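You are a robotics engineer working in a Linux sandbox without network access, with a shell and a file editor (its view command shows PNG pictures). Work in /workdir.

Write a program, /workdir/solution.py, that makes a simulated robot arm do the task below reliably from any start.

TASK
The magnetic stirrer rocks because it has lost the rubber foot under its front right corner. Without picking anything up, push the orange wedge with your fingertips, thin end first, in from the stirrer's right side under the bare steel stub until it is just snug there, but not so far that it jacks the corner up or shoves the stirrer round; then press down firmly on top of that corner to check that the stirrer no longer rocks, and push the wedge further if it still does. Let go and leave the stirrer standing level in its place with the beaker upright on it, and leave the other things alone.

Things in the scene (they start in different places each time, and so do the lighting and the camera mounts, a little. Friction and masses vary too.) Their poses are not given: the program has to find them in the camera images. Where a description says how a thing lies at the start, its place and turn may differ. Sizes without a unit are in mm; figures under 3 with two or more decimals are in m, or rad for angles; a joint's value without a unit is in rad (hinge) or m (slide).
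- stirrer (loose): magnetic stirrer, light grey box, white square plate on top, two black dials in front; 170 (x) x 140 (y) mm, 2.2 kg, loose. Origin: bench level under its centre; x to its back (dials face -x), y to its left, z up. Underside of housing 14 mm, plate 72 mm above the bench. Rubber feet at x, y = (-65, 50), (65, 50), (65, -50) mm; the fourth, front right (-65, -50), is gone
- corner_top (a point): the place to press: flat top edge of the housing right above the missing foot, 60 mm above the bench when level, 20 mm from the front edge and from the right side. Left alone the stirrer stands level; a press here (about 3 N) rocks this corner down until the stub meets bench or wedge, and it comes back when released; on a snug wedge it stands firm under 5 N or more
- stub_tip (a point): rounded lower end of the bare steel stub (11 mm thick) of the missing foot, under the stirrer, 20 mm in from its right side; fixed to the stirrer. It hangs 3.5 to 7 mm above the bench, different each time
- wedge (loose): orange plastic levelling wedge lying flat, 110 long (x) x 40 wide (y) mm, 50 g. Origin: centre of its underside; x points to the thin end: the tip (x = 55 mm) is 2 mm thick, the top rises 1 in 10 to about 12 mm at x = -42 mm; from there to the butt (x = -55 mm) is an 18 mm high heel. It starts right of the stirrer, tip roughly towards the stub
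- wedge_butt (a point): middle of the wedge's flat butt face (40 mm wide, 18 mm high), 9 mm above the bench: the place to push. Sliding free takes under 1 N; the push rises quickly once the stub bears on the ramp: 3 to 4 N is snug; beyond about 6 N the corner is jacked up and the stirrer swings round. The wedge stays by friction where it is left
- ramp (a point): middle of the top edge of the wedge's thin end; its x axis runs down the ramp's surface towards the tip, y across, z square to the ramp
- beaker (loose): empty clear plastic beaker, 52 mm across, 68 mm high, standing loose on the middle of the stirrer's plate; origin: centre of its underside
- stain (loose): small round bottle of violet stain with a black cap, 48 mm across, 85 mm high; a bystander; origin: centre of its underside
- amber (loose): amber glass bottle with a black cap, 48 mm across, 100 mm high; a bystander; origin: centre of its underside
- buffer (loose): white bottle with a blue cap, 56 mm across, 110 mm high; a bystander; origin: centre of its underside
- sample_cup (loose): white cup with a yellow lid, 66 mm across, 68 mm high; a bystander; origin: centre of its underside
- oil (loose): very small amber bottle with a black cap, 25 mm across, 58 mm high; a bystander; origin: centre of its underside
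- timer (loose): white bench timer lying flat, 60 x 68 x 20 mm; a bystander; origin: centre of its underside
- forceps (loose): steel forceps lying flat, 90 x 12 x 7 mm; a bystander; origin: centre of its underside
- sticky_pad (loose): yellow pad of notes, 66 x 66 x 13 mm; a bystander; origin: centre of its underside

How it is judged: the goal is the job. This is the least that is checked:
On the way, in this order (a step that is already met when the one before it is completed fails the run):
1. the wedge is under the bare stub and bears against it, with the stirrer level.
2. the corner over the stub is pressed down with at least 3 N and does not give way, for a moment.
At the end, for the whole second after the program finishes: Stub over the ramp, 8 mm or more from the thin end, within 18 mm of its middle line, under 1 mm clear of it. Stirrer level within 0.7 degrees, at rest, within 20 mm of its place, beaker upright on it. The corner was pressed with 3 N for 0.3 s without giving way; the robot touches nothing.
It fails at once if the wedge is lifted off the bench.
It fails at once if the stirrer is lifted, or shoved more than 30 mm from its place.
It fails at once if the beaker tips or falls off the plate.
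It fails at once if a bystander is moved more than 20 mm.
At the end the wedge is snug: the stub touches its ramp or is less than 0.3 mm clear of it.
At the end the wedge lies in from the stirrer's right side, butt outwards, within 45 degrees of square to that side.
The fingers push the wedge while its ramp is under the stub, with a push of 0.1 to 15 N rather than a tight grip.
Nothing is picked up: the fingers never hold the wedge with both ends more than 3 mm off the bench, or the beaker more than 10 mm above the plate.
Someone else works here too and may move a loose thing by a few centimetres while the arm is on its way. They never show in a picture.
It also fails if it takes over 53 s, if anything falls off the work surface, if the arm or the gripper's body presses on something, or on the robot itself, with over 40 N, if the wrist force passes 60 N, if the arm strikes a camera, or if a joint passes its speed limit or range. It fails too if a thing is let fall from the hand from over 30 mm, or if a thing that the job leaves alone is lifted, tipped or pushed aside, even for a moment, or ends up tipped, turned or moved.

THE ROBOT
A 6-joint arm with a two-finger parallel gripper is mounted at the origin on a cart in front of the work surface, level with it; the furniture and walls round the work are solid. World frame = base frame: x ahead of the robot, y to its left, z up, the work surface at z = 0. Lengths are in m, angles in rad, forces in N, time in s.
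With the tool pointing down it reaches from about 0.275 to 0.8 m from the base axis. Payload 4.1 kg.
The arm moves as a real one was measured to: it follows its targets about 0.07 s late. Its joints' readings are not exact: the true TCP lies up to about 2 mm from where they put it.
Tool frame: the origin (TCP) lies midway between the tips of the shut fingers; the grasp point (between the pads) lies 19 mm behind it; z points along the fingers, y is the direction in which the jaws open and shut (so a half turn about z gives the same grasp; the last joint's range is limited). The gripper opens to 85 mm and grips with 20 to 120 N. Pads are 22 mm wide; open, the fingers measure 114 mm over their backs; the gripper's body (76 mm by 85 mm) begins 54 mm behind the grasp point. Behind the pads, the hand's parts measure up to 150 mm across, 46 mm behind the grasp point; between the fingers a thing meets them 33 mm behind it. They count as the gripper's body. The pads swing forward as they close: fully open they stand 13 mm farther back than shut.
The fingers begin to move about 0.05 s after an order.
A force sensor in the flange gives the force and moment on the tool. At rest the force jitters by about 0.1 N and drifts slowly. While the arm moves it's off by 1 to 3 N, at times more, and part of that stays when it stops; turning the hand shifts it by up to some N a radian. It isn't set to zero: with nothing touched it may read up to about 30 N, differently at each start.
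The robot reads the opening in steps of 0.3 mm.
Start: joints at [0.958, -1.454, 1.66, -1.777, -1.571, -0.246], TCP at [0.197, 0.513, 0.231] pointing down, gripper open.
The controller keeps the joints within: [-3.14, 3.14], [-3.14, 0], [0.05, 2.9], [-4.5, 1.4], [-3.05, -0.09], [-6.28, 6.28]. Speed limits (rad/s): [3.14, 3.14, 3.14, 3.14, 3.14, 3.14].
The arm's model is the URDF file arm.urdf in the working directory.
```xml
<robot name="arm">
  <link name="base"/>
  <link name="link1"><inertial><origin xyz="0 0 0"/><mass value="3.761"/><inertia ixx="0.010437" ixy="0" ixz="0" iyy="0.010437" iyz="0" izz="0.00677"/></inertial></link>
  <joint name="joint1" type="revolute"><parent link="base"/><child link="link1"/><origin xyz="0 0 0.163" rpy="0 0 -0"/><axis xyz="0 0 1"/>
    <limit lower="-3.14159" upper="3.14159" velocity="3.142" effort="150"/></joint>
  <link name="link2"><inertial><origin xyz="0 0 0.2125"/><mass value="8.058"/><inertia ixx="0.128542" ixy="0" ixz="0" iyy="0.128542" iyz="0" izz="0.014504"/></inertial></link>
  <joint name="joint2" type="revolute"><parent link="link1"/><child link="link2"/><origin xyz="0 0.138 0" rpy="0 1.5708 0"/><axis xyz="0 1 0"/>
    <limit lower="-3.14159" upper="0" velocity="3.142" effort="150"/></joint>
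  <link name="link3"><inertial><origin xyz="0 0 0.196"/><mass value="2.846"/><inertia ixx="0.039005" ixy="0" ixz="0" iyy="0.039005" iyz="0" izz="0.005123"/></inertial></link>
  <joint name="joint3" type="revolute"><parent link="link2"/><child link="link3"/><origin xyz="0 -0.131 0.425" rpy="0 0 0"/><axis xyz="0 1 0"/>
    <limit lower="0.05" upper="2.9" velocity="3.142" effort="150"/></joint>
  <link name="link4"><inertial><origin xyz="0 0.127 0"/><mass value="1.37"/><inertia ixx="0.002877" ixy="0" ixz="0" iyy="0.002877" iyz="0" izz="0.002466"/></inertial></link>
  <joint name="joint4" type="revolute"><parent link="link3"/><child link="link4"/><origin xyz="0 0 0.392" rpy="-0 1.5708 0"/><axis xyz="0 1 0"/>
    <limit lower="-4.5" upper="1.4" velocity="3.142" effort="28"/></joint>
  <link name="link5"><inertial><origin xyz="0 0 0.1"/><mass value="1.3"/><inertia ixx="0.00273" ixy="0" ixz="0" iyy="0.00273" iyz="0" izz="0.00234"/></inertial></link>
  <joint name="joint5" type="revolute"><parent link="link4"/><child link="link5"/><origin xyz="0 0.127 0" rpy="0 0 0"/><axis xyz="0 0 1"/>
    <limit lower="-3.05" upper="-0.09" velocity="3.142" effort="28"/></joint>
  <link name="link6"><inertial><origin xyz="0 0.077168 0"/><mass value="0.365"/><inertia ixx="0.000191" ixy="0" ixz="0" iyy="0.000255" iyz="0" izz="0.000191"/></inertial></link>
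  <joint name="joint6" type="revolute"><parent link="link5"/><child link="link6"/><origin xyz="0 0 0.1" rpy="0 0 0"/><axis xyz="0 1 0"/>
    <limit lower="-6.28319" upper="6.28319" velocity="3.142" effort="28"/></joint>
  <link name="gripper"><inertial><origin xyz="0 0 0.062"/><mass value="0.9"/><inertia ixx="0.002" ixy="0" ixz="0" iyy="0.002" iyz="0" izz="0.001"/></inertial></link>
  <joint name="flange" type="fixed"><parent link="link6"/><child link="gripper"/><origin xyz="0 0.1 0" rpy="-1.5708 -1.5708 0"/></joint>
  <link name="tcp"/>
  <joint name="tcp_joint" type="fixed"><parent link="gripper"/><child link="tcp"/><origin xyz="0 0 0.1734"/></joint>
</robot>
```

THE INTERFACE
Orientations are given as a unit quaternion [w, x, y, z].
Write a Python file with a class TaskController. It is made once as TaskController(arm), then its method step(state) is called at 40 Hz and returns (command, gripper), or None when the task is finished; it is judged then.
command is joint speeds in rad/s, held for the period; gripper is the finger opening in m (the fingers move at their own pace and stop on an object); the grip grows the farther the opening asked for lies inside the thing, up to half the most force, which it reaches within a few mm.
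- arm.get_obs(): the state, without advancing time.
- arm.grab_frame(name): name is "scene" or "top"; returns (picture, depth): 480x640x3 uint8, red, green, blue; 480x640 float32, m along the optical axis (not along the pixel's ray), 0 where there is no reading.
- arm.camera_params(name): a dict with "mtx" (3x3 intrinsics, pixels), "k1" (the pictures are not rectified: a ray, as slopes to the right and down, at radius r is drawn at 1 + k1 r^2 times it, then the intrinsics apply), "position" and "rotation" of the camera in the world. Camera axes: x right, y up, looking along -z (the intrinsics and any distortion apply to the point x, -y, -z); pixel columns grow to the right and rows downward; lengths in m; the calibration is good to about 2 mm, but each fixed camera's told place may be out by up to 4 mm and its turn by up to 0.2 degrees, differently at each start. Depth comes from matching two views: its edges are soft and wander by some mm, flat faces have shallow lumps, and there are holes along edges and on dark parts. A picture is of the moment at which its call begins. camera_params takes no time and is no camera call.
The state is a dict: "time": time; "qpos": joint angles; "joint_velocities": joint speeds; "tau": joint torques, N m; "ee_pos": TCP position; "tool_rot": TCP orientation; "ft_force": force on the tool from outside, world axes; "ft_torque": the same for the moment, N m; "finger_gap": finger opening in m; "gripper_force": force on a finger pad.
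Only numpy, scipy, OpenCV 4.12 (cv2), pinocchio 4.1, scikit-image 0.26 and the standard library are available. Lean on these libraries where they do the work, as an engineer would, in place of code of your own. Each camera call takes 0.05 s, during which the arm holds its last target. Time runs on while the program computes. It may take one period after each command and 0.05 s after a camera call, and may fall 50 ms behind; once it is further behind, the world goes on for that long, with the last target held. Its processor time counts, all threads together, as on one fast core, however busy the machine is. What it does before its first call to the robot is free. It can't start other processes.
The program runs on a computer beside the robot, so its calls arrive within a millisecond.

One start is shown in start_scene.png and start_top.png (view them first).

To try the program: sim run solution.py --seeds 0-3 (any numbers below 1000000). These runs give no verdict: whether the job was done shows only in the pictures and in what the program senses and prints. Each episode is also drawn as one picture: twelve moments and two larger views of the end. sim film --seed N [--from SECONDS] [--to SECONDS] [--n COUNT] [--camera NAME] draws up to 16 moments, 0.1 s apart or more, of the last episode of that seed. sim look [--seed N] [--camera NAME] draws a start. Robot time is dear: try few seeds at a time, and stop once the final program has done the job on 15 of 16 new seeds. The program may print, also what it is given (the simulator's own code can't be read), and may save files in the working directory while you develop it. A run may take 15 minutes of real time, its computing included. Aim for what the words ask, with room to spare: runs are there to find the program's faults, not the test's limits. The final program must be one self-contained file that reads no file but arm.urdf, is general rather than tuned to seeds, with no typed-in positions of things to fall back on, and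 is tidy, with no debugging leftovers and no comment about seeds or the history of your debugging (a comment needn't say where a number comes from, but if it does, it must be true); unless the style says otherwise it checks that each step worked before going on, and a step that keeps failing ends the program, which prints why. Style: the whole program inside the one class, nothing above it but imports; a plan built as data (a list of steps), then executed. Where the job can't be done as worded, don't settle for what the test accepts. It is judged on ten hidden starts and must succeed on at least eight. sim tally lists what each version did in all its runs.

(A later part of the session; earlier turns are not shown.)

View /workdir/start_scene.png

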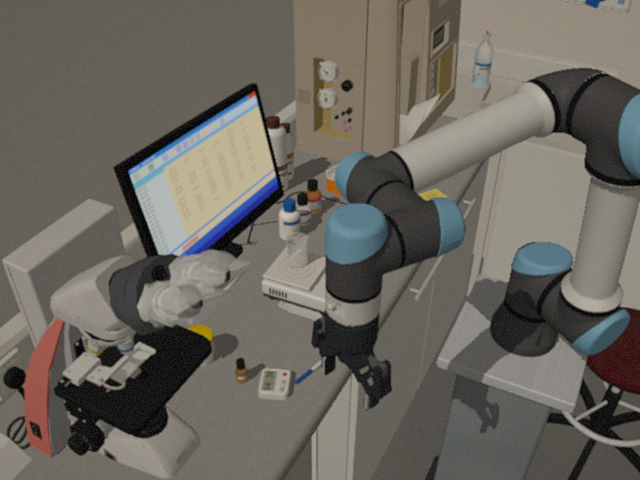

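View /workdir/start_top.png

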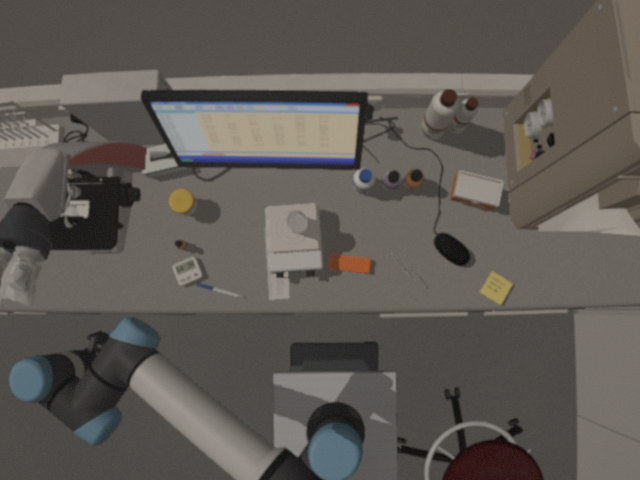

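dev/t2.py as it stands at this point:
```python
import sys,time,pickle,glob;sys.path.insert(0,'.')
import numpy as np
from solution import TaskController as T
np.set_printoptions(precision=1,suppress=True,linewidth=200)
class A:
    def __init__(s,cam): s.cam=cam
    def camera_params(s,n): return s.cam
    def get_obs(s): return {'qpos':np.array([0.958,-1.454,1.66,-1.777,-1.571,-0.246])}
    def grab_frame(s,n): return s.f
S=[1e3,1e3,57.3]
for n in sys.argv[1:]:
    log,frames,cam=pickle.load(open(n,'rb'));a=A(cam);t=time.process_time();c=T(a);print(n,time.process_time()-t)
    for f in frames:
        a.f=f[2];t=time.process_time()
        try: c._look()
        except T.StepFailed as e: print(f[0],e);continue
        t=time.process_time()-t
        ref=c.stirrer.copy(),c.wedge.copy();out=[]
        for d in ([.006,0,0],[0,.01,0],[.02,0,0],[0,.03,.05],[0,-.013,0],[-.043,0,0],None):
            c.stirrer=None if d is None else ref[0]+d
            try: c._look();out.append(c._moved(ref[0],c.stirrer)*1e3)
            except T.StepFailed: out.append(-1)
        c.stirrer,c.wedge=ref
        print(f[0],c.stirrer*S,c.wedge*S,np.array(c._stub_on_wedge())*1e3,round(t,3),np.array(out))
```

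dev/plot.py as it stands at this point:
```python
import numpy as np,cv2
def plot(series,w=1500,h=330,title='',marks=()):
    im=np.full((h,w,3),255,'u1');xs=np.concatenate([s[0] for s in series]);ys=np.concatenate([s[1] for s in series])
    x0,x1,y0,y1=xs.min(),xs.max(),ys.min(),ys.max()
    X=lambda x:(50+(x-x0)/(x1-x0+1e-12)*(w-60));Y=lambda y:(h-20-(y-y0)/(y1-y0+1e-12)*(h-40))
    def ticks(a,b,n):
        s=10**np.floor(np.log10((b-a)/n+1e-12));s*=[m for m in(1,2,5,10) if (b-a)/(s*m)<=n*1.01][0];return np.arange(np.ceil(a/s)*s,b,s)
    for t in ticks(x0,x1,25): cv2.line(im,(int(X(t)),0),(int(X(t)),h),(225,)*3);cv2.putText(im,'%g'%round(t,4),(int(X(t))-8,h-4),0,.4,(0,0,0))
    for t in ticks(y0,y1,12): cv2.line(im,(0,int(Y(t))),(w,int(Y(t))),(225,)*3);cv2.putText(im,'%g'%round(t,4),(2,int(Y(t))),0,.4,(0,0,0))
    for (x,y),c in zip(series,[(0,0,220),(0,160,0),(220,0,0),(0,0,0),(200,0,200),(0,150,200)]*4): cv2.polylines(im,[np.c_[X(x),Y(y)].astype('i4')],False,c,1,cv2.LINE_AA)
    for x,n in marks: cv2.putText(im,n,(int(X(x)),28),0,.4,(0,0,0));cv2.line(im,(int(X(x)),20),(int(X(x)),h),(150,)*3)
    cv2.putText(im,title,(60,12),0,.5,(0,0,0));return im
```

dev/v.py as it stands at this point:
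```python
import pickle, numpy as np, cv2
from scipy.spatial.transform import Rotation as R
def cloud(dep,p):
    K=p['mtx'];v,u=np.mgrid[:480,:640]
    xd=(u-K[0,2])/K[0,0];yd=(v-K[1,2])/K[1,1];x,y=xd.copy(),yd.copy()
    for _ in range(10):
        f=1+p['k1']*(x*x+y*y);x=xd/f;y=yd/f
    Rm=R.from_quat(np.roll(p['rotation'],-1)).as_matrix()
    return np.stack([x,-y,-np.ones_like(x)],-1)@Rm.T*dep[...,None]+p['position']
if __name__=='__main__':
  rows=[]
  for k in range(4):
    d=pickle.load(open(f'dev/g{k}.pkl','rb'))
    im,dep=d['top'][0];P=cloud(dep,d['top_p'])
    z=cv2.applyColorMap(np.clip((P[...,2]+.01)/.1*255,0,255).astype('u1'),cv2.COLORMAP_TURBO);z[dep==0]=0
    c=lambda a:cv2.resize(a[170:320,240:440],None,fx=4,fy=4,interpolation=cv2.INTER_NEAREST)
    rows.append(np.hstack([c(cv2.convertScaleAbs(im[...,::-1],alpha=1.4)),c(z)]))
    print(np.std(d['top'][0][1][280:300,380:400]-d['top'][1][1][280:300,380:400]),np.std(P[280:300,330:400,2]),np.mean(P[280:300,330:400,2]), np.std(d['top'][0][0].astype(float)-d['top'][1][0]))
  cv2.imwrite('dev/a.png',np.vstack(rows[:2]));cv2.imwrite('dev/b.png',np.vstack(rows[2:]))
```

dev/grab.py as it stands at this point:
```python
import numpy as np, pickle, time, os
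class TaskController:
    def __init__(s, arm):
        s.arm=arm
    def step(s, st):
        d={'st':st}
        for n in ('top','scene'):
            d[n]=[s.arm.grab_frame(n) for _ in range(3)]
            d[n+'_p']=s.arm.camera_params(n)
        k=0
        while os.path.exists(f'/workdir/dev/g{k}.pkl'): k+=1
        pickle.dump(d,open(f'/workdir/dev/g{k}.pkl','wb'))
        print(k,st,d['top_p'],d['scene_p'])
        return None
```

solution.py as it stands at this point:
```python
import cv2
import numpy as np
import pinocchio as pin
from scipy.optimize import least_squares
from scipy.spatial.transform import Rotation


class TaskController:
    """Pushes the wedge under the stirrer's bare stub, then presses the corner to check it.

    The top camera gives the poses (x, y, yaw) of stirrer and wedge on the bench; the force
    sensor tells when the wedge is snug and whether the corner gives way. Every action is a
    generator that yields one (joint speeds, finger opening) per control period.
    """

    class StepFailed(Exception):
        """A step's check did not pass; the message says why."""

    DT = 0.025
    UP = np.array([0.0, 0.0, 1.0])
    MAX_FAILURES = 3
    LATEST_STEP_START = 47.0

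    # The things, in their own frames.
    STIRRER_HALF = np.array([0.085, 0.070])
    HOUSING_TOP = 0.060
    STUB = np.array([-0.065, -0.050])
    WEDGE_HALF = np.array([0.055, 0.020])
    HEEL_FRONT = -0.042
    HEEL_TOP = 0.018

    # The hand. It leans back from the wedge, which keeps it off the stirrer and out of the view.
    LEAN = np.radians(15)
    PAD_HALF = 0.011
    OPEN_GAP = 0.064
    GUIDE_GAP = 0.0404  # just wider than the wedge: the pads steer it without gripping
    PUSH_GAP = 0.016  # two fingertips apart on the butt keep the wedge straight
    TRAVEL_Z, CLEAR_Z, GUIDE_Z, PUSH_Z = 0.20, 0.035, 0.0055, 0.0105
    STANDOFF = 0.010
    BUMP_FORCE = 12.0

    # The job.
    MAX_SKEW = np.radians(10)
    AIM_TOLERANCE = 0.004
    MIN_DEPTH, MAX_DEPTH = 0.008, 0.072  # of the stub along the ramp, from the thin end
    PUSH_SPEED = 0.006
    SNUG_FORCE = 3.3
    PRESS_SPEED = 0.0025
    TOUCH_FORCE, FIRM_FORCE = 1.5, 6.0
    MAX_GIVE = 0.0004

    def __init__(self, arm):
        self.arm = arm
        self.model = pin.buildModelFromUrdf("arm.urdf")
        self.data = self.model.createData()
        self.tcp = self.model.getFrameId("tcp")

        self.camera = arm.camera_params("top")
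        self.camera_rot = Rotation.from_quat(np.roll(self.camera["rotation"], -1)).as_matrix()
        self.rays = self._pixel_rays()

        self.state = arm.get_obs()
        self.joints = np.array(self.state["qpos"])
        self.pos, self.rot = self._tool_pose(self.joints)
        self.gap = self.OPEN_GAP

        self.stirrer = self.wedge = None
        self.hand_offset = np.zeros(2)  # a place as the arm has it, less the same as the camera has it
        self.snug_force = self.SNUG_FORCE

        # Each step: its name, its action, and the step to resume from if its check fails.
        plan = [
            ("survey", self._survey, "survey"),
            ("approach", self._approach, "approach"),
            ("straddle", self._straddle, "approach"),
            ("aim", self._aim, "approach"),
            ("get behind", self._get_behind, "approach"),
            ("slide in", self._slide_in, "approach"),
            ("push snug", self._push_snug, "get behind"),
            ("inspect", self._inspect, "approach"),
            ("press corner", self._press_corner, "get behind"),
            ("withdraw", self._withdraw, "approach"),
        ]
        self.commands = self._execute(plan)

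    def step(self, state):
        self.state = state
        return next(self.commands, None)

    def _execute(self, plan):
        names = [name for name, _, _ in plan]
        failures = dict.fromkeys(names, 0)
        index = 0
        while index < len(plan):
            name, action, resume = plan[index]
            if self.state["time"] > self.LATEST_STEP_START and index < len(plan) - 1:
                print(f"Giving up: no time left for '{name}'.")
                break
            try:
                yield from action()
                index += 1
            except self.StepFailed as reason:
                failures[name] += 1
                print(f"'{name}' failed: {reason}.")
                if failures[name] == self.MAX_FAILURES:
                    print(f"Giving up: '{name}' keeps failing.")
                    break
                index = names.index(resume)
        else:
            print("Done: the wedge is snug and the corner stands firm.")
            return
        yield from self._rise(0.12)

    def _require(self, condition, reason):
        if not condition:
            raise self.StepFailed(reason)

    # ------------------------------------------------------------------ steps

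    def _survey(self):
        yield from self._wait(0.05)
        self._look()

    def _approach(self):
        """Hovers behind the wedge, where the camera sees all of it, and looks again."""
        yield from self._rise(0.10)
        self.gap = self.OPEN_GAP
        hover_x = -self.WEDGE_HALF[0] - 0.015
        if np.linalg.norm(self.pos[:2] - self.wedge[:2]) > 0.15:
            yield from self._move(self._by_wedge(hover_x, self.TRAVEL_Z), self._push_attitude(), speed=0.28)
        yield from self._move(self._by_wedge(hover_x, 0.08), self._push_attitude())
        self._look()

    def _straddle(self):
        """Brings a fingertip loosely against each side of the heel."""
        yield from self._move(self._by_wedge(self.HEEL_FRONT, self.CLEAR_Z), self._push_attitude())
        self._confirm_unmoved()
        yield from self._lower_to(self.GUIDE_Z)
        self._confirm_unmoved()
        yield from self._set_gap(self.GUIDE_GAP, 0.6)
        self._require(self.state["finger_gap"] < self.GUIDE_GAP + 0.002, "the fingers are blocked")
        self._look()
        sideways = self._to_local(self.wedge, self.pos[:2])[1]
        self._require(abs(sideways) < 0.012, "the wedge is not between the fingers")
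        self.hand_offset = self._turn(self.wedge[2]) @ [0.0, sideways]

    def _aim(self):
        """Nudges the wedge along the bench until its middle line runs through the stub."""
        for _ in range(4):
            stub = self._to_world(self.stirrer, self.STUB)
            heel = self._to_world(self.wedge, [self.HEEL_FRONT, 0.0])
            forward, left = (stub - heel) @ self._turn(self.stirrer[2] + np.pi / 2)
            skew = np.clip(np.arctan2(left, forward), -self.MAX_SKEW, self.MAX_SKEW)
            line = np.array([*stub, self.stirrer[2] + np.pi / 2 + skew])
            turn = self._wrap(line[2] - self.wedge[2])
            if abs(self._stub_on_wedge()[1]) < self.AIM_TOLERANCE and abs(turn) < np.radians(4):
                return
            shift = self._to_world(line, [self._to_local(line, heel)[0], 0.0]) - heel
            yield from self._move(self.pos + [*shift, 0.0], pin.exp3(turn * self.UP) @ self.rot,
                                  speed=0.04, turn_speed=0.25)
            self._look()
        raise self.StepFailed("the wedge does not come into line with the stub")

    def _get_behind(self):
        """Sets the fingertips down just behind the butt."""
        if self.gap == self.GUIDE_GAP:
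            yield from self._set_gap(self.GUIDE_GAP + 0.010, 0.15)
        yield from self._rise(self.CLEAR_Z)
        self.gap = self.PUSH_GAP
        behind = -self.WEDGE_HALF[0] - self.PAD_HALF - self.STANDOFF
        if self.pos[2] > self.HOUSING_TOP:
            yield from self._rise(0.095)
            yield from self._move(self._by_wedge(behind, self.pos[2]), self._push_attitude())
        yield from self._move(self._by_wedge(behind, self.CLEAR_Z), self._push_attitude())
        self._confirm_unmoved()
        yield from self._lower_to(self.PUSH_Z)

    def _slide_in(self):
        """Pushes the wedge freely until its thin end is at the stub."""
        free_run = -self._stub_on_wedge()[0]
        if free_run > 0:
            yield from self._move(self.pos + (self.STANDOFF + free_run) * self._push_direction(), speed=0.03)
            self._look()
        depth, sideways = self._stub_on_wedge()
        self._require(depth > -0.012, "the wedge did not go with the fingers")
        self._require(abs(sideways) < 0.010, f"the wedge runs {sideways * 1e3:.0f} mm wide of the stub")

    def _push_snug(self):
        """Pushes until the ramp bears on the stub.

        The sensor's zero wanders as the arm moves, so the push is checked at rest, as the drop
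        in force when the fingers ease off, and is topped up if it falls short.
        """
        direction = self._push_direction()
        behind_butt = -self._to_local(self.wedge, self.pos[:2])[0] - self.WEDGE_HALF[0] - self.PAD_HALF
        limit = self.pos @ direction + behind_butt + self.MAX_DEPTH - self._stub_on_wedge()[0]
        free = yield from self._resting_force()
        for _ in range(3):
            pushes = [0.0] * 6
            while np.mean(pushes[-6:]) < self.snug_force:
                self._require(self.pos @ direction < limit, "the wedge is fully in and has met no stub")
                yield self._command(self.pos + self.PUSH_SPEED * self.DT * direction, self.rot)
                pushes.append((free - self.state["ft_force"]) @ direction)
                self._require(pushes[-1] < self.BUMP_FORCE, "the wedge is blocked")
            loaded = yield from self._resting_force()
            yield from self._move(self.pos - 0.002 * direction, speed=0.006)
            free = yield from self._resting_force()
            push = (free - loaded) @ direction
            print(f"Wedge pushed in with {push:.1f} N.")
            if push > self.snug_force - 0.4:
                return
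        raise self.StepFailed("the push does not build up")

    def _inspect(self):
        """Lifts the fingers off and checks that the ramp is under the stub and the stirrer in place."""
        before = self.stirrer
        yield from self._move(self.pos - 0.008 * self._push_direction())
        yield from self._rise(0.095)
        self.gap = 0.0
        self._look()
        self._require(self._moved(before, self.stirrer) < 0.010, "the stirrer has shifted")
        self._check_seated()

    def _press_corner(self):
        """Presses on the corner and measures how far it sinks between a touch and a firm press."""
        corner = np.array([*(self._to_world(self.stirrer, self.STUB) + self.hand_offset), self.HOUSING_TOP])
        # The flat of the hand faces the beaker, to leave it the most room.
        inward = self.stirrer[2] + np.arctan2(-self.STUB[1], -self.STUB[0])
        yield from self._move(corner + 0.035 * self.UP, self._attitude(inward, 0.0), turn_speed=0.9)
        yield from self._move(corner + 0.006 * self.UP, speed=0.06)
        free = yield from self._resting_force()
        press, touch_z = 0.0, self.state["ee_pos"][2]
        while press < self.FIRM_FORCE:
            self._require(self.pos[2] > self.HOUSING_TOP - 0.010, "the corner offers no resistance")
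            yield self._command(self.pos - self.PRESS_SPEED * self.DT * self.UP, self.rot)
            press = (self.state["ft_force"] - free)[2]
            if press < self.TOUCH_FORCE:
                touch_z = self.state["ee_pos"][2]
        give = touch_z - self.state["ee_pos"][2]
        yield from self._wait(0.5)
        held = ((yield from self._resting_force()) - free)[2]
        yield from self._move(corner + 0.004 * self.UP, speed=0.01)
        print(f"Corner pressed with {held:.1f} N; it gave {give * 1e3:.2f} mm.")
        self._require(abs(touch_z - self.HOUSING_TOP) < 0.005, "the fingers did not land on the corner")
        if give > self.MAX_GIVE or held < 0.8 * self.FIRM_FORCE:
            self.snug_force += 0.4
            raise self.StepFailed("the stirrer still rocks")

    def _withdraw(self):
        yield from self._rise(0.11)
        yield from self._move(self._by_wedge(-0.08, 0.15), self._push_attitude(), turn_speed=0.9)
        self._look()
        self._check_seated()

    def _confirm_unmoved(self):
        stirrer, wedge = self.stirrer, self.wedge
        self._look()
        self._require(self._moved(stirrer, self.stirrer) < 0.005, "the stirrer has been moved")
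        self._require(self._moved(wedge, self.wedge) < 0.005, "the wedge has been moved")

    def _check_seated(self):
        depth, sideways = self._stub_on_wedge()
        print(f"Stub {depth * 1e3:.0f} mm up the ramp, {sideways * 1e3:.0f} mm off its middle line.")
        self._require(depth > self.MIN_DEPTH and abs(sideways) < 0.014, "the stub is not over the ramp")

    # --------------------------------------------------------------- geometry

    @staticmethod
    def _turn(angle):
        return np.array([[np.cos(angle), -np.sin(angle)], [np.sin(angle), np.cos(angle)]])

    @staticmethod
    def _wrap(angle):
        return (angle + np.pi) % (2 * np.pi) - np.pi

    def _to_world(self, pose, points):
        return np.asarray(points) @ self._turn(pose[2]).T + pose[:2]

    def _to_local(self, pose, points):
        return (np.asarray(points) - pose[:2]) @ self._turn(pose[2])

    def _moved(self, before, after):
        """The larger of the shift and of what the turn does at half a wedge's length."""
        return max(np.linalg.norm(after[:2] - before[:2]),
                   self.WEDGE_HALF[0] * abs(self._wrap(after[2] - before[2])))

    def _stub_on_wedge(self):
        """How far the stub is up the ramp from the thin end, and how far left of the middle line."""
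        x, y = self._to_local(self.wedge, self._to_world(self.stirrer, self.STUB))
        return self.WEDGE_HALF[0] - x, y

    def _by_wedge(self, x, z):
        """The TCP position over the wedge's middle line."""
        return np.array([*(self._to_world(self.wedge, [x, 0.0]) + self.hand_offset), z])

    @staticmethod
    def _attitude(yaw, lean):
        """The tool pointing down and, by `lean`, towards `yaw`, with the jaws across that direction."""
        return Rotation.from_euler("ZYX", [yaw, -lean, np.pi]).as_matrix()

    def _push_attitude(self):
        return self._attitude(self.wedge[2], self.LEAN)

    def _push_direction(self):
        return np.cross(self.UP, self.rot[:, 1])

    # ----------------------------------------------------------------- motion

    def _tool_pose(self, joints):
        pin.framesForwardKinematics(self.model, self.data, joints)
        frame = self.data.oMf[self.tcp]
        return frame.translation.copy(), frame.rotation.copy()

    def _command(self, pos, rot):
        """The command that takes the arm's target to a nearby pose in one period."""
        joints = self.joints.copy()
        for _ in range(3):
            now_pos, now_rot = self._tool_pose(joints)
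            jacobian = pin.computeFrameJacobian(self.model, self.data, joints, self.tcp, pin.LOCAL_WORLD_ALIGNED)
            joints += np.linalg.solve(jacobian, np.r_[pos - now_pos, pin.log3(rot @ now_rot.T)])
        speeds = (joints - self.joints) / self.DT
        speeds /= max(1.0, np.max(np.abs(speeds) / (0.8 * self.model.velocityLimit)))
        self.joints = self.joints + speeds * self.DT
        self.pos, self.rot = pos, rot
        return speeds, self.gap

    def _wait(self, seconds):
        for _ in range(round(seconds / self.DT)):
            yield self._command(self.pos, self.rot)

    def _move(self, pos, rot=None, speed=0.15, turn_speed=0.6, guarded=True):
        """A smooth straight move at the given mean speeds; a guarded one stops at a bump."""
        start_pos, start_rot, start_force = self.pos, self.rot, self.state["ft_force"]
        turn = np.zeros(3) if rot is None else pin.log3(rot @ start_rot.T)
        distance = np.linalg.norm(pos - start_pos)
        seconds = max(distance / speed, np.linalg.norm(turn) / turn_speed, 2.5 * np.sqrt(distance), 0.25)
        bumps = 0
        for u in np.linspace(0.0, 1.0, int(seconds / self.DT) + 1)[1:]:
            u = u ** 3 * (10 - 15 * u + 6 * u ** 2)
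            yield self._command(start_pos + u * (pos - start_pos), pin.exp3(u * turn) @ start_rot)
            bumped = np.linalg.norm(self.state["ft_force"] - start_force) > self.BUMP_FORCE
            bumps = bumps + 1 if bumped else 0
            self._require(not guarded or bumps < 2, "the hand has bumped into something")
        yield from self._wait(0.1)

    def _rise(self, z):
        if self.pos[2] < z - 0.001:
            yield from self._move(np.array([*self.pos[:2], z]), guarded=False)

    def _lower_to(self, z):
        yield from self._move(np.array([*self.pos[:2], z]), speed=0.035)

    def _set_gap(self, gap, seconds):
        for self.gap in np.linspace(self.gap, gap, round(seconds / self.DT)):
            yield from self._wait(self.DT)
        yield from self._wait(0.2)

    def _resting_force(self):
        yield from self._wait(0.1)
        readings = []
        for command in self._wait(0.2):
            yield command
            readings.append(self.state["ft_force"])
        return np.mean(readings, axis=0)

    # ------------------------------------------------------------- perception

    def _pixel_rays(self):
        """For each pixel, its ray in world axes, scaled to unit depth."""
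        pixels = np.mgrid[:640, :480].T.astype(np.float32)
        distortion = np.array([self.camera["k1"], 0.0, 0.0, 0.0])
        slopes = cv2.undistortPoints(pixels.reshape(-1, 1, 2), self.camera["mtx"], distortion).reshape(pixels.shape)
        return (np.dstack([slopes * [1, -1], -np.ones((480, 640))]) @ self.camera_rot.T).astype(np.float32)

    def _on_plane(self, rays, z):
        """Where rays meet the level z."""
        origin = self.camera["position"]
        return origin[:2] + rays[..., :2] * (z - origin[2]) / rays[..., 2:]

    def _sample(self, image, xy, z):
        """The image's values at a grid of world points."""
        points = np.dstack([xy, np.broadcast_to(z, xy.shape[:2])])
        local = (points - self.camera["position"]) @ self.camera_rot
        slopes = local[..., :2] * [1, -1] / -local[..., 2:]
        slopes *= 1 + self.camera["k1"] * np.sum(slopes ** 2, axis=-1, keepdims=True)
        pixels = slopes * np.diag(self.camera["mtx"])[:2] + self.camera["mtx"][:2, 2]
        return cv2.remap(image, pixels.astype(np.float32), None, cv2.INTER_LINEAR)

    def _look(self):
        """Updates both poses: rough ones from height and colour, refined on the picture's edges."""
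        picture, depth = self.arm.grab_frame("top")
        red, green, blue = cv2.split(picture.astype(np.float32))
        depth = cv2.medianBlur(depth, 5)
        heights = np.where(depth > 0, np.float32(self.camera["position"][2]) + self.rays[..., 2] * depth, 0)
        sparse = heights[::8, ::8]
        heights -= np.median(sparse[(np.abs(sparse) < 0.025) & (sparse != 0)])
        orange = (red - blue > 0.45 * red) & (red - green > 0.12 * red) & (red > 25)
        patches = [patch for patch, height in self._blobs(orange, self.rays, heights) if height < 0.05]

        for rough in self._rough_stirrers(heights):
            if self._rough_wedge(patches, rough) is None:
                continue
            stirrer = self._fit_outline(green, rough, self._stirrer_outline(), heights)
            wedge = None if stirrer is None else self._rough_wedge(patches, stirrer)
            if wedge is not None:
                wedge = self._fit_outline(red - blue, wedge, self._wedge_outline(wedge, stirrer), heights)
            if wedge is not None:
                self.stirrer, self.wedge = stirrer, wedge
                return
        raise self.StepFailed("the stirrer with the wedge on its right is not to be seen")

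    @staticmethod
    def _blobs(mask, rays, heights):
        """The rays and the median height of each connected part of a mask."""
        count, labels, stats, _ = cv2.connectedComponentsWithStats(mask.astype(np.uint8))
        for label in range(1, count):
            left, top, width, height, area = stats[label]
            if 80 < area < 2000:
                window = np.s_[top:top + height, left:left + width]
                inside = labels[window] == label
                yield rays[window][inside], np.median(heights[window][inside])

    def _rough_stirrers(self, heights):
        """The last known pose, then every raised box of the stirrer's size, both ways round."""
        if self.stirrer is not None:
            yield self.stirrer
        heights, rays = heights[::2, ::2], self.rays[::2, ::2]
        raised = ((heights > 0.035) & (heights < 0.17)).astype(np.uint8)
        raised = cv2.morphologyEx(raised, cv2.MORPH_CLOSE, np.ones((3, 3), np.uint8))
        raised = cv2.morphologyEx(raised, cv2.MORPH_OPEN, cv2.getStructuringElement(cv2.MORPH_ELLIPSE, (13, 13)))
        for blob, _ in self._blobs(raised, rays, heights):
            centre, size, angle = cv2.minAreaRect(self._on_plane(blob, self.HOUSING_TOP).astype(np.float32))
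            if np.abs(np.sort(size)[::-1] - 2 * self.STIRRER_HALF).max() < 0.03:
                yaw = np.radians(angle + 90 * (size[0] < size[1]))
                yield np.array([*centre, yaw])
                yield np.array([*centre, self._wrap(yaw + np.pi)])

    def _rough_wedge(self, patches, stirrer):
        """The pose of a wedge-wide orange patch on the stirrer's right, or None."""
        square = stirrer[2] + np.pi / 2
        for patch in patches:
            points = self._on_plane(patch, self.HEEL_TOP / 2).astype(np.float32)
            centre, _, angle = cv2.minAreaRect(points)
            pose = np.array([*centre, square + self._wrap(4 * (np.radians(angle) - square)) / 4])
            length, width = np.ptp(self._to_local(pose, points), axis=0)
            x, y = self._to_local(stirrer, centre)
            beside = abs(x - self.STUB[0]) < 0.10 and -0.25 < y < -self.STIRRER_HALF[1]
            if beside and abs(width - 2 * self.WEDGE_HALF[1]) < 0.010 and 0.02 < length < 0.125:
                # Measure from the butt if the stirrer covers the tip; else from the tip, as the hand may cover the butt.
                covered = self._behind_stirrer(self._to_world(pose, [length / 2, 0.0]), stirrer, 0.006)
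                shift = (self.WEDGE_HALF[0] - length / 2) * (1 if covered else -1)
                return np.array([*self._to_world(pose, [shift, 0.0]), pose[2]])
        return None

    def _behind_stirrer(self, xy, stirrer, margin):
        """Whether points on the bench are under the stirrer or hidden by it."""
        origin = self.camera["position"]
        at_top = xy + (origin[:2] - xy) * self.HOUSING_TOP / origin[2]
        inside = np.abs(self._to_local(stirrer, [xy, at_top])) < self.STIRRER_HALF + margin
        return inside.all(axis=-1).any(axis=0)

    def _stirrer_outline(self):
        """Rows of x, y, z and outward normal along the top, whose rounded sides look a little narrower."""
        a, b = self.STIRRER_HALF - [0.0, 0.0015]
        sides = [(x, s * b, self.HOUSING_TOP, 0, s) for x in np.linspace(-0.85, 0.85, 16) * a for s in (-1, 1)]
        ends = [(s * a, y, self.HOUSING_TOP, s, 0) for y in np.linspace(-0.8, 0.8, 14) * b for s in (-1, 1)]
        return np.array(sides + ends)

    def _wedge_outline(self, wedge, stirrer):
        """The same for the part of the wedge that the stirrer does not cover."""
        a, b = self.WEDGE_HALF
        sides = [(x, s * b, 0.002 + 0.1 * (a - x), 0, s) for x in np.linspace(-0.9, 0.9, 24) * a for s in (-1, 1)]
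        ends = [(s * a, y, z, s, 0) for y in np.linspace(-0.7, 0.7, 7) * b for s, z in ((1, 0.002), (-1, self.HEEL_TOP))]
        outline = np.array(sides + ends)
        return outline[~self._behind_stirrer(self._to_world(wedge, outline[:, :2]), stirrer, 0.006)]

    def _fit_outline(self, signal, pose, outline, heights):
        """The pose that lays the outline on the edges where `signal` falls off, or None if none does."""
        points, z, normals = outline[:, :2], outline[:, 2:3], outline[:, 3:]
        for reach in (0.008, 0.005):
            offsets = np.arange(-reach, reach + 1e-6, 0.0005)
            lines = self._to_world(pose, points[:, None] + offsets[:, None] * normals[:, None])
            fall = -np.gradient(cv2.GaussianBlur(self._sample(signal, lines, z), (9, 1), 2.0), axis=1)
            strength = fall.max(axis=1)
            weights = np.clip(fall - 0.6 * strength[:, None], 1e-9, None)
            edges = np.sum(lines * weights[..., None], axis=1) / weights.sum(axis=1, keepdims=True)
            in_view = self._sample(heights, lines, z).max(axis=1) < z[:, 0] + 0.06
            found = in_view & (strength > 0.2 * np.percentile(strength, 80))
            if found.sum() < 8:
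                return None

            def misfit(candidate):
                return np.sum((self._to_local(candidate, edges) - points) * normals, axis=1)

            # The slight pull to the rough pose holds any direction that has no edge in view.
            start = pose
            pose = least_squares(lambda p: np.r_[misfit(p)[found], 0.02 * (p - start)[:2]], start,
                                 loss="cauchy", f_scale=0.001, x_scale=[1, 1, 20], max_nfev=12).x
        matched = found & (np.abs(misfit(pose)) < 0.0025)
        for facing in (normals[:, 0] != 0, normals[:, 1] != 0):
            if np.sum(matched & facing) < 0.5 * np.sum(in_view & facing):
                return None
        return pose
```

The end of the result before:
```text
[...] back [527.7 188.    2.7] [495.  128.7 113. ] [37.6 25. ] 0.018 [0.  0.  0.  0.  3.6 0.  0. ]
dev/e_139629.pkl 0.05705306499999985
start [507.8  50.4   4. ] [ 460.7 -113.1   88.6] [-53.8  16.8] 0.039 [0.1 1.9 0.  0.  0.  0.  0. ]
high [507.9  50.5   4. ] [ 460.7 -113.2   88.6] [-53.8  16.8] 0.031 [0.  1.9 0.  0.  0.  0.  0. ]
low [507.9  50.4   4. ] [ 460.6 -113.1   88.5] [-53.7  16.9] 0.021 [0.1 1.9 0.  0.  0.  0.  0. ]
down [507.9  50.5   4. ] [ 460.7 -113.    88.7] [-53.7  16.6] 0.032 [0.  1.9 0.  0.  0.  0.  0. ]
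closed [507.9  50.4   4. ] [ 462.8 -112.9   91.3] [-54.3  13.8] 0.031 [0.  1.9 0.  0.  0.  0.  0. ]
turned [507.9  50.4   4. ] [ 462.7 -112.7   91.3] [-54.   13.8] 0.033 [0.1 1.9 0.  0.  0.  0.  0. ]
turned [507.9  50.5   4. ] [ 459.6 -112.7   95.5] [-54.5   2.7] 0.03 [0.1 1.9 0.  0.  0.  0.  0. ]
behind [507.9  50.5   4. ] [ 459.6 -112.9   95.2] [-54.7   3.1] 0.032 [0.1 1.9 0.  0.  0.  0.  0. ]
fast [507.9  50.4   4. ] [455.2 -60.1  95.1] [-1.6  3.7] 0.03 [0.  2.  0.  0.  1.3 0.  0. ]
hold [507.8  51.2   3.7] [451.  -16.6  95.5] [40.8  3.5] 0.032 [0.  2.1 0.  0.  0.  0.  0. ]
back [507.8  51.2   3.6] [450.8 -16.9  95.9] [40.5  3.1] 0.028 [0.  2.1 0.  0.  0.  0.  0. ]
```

```bash
cd /workdir; sed -i 's/for reach in (0.008, 0.005)/for reach in (0.008, 0.007, 0.005)/' solution.py; python3 dev/t2.py dev/e_137255.pkl | tail -4
cat > dev/logbase.py <<'E'
import sys,pickle;sys.path.insert(0,'/workdir')
import numpy as np, solution
class Logged(solution.TaskController):
    def __init__(s,arm):
        super().__init__(arm);s.log=[];s.tag=''
    def step(s,st):
        s.log.append((s.tag,st,s.pos.copy()))
        r=super().step(st)
        if r is None or st['time']>52.5:
            n='/workdir/dev/l_%d.pkl'%int(s.camera['position'][2]*1e5);print(n)
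            pickle.dump(s.log,open(n,'wb'));return None
        return r
E
cat > dev/exp2.py <<'E'
import sys;sys.path.insert(0,'/workdir/dev')
from logbase import *
class TaskController(Logged):
    def __init__(s,arm):
        super().__init__(arm);s.commands=s.run()
    def do(s,*names):
        for n in names:
            s.tag=n
            try: yield from getattr(s,n)()
            except s.StepFailed as e: print(n,'FAIL',e)
            print(n,round(s.state['time'],1))
    def run(s):
        yield from s.do('_survey','_approach','_straddle','_aim','_get_behind','_slide_in')
        s.snug_force=-1
        yield from s._rise(.095);s.gap=0
        s.HT=s.FIRM_FORCE
        yield from s.do('_press_corner')
        for f in (2.0,3.3):
            s.snug_force=f
            yield from s.do('_get_behind','_push_snug','_inspect','_press_corner')
E
sim run dev/exp2.py --seeds 3-4
```

```text
behind [527.7 187.9   2.6] [501.8  38.8  72.1] [-25.3  64.5] 0.032 [0.  0.1 0.  0.  0.4 0.  0. ]
fast [527.7 187.9   2.7] [499.6  64.2  83.2] [-11.1  42.7] 0.036 [0.  0.3 0.  0.  0.4 0.  0. ]
hold [527.7 187.9   2.7] [494.9 128.6 113.1] [37.4 24.9] 0.033 [0.  1.3 0.  0.  0.5 0.  0. ]
back [527.7 188.    2.7] [495.  128.7 113. ] [37.6 25. ] 0.035 [0.  1.2 0.  0.  0.4 0.  0. ]
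seed 3: ran (53.83 s)
  peaks (forces smoothed over 0.04 s; joint_speed as a share of its limit): {'wrist_N': 9.64, 'joint_speed': 0.74}
  printed:
    _survey 0.1
    _approach 3.5
    _straddle 6.1
    _aim 6.5
    _get_behind 8.8
    _slide_in 10.8
    Corner pressed with 6.6 N; it gave 0.75 mm.
    _press_corner FAIL the stirrer still rocks
    _press_corner 18.4
    _get_behind 22.2
    Wedge pushed in with 1.6 N.
    _push_snug 29.4
    Stub 14 mm up the ramp, -3 mm off its middle line.
    _inspect 30.6
    Corner pressed with 7.3 N; it gave 0.19 mm.
    _press_corner 37.0
    _get_behind 40.7
    Wedge pushed in with 3.3 N.
    _push_snug 45.6
    Stub 19 mm up the ramp, -3 mm off its middle line.
    _inspect 46.8
    /workdir/dev/l_139163.pkl
seed 4: ran (53.83 s, 0.05 s of it while the program computed)
  peaks (forces smoothed over 0.04 s; joint_speed as a share of its limit): {'wrist_N': 9.54, 'joint_speed': 0.75}
  printed:
    _survey 0.1
    _approach 3.3
    _straddle 5.8
    _aim 6.8
    _get_behind 9.1
    _slide_in 10.7
    Corner pressed with 6.3 N; it gave 0.64 mm.
    _press_corner FAIL the stirrer still rocks
    _press_corner 18.1
    _get_behind 21.9
    Wedge pushed in with 2.6 N.
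    _push_snug 31.0
    Stub 33 mm up the ramp, 2 mm off its middle line.
    _inspect 32.1
    Corner pressed with 7.1 N; it gave 0.19 mm.
    _press_corner 38.5
    _get_behind 42.1
    Wedge pushed in with 3.6 N.
    _push_snug 46.1
    Stub 38 mm up the ramp, 1 mm off its middle line.
    _inspect 47.3
    /workdir/dev/l_136712.pkl
seed 3 drawn, picture: /workdir/pics/film_9_3.png
seed 4 drawn, picture: /workdir/pics/film_9_4.png
2 run
```

```bash
cd /workdir; cat > dev/p2.py <<'E'
import sys,pickle;sys.path.insert(0,'dev')
from plot import *
ims=[]
for n in sys.argv[1:]:
    log=pickle.load(open(f'dev/l_{n}.pkl','rb'))
    tag=np.array([l[0] for l in log]);t=np.array([l[1]['time'] for l in log]);F=np.array([l[1]['ft_force'] for l in log]);F-=F[0]
    P=np.array([l[1]['ee_pos'] for l in log])
    mk=[(t[i],tag[i]) for i in range(1,len(t)) if tag[i]!=tag[i-1]]
    ims.append(plot([(t,F[:,i]) for i in range(3)],marks=mk,h=300))
    i=np.where((tag=='_press_corner')&(P[:,2]<.063))[0];segs=np.split(i,np.where(np.diff(i)>1)[0]+1)
    ims.append(plot([(P[s,2]*1e3,F[s,2]-F[s[:5],2].mean()) for s in segs],h=400))
cv2.imwrite('dev/a.png',np.vstack(ims))
E
python3 dev/p2.py 139163 136712
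```

View /workdir/dev/a.png

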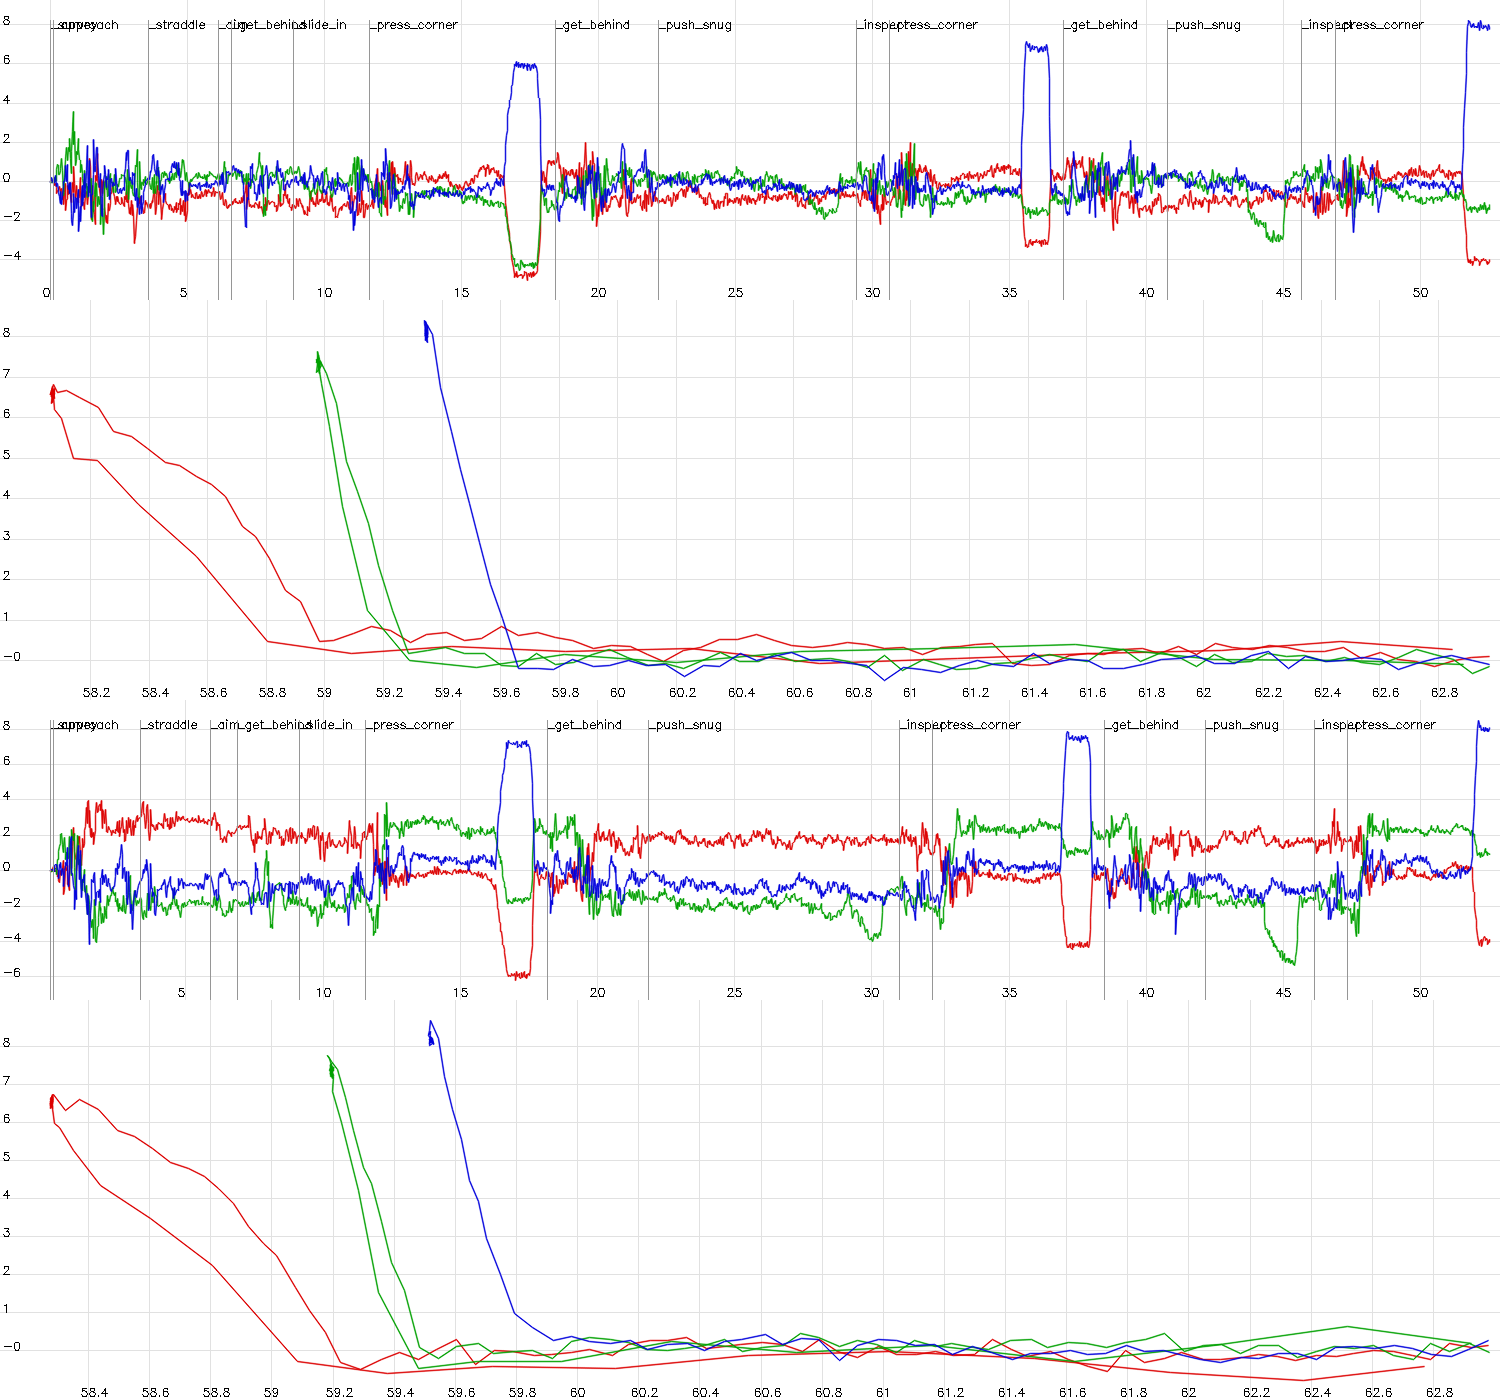

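```bash
cd /workdir; python3 - <<'E'
s=open('solution.py').read()
def rep(a,b):
    global s
    assert s.count(a)==1,a
    s=s.replace(a,b)
rep("LATEST_STEP_START = 47.0","DEADLINE = 50.0")
rep("SNUG_FORCE = 3.3","SNUG_FORCE = 3.4")
rep("MAX_GIVE = 0.0004","MAX_GIVE = 0.0003")
rep("# The hand. It leans back from the wedge, which keeps it off the stirrer and out of the view.","# The hand. It leans back, which keeps it off the stirrer and the beaker and out of the view.")
a=s.index("    def _execute");b=s.index("    def _require")
s=s[:a]+'''    def _execute(self, plan):
        names = [name for name, _, _ in plan]
        failures = dict.fromkeys(names, 0)
        index, trouble = 0, None
        while index < len(plan) and trouble is None:
            name, action, resume = plan[index]
            try:
                for command in action():
                    yield command
                    if self.state["time"] > self.DEADLINE:
                        trouble = f"time ran out during '{name}'"
                        break
                index += 1
            except self.StepFailed as reason:
                print(f"'{name}' failed: {reason}.")
                failures[name] += 1
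                if failures[name] == self.MAX_FAILURES:
                    trouble = f"'{name}' keeps failing"
                index = names.index(resume)
        print(f"Giving up: {trouble}." if trouble else "Done: the wedge is snug and the corner stands firm.")
        yield from self._rise(0.10)

'''+s[b:]
rep('''        if self.gap == self.GUIDE_GAP:
            yield from self._set_gap(self.GUIDE_GAP + 0.010, 0.15)
        yield from self._rise(self.CLEAR_Z)
''','''        yield from self._rise(self.CLEAR_Z)
''')
rep('''        yield from self._move(self.pos - 0.008 * self._push_direction())
        yield from self._rise(0.095)
        self.gap = 0.0
''','''        yield from self._rise(0.095)
''')
rep('''    def _rise(self, z):
''','''    def _rise(self, z):
        """Goes straight up to z, first coming clear of the wedge so as not to drag it along."""
        if self.pos[2] < self.HEEL_TOP:
            if self.gap > self.PUSH_GAP:
                yield from self._set_gap(max(self.gap, self.GUIDE_GAP + 0.010), 0.15)
            else:
                yield from self._move(self.pos - 0.006 * self._push_direction(), guarded=False)
''')
a=s.index("        corner = np.array([*(self._to_world");b=s.index("        free = yield from self._resting_force()\n        press,")
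s=s[:a]+'''        self.gap = 0.0
        inward = self.stirrer[2] + np.arctan2(-self.STUB[1], -self.STUB[0])
        attitude = self._attitude(inward)
        # With the hand leaning away from the beaker, the fingertips' rear edge does the pressing.
        corner = np.array([*(self._to_world(self.stirrer, self.STUB) + self.hand_offset), self.HOUSING_TOP])
        touching = corner + self.PAD_HALF * attitude[:, 0]
        yield from self._move(touching + 0.035 * self.UP, attitude, turn_speed=0.9)
        yield from self._move(touching + 0.005 * self.UP, speed=0.06)
'''+s[b:]
rep("self.pos[2] > self.HOUSING_TOP - 0.010","self.pos[2] > touching[2] - 0.010")
rep("self._move(corner + 0.004 * self.UP, speed=0.01)","self._move(touching + 0.005 * self.UP, speed=0.015)")
rep("abs(touch_z - self.HOUSING_TOP)","abs(touch_z - touching[2])")
rep('''    @staticmethod
    def _attitude(yaw, lean):
        """The tool pointing down and, by `lean`, towards `yaw`, with the jaws across that direction."""
        return Rotation.from_euler("ZYX", [yaw, -lean, np.pi]).as_matrix()
''','''    def _attitude(self, yaw):
        """The tool pointing down and a little towards `yaw`, with the jaws across that direction."""
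        return Rotation.from_euler("ZYX", [yaw, -self.LEAN, np.pi]).as_matrix()
''')
rep("self._attitude(self.wedge[2], self.LEAN)","self._attitude(self.wedge[2])")
rep('''    def _withdraw(self):
''','''    def _withdraw(self):
        """Takes the hand out of the view and has a last look."""
''')
open('solution.py','w').write(s)
E
python3 - <<'E'
import sys;sys.path.insert(0,'/workdir/dev')
from v import *
for k in range(2):
  d=pickle.load(open(f'/workdir/dev/g{k}.pkl','rb'))
  for cam in('top','scene'):
    dep=d[cam][0][1];P=cloud(dep,d[cam+'_p'])[dep>0]
    print(cam,[round(float(np.percentile(P[(abs(P[:,2]-z)<.02)&(abs(P[:,1]-.08)<.12)&(P[:,0]>.6),0],2)),3) for z in(.15,.2,.3,.4)])
E
sim run solution.py --seeds 5-8
```

```text
top [0.655, 0.662, 0.687, 0.708]
scene [0.652, 0.66, 0.686, 0.711]
top [0.659, 0.666, 0.689, 0.71]
scene [0.655, 0.66, 0.681, 0.705]
seed 5: ran (51.88 s)
  peaks (forces smoothed over 0.04 s; joint_speed as a share of its limit): {'wrist_N': 8.89, 'joint_speed': 0.71}
  printed:
    Wedge pushed in with 3.8 N.
    Stub 26 mm up the ramp, -3 mm off its middle line.
    Corner pressed with 7.4 N; it gave 0.31 mm.
    'press corner' failed: the stirrer still rocks.
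    Wedge pushed in with 3.5 N.
    Stub 26 mm up the ramp, -3 mm off its middle line.
    Corner pressed with 7.4 N; it gave 0.31 mm.
    'press corner' failed: the stirrer still rocks.
    Wedge pushed in with 4.4 N.
    Stub 28 mm up the ramp, -3 mm off its middle line.
    Giving up: time ran out during 'press corner'.
seed 6: ran (52.5 s)
  peaks (forces smoothed over 0.04 s; joint_speed as a share of its limit): {'wrist_N': 8.72, 'joint_speed': 0.64}
  printed:
    Wedge pushed in with 2.7 N.
    Wedge pushed in with 3.8 N.
    Stub 52 mm up the ramp, -4 mm off its middle line.
    Corner pressed with 7.5 N; it gave 0.38 mm.
    'press corner' failed: the stirrer still rocks.
    Wedge pushed in with 3.5 N.
    Stub 53 mm up the ramp, -3 mm off its middle line.
    Corner pressed with 7.2 N; it gave 0.32 mm.
    'press corner' failed: the stirrer still rocks.
    Giving up: time ran out during 'push snug'.
seed 7: ran (28.3 s)
  peaks (forces smoothed over 0.04 s; joint_speed as a share of its limit): {'wrist_N': 9.23, 'joint_speed': 0.65}
  printed:
    Wedge pushed in with 3.4 N.
    Stub 28 mm up the ramp, -3 mm off its middle line.
    Corner pressed with 7.0 N; it gave 0.30 mm.
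    Stub 28 mm up the ramp, -4 mm off its middle line.
    Done: the wedge is snug and the corner stands firm.
seed 8: ran (51.33 s)
  peaks (forces smoothed over 0.04 s; joint_speed as a share of its limit): {'wrist_N': 9.34, 'joint_speed': 0.69}
  printed:
    'straddle' failed: the stirrer with the wedge on its right is not to be seen.
    'straddle' failed: the stirrer with the wedge on its right is not to be seen.
    Wedge pushed in with 3.5 N.
    Stub 47 mm up the ramp, -0 mm off its middle line.
    Corner pressed with 7.3 N; it gave 0.33 mm.
    'press corner' failed: the stirrer still rocks.
    Wedge pushed in with 3.7 N.
    Stub 48 mm up the ramp, -1 mm off its middle line.
    Corner pressed with 7.2 N; it gave 0.29 mm.
    Giving up: time ran out during 'withdraw'.
seed 5 drawn, picture: /workdir/pics/film_13_5.png
seed 6 drawn, picture: /workdir/pics/film_13_6.png
seed 7 drawn, picture: /workdir/pics/film_13_7.png
seed 8 drawn, picture: /workdir/pics/film_13_8.png
4 run
```

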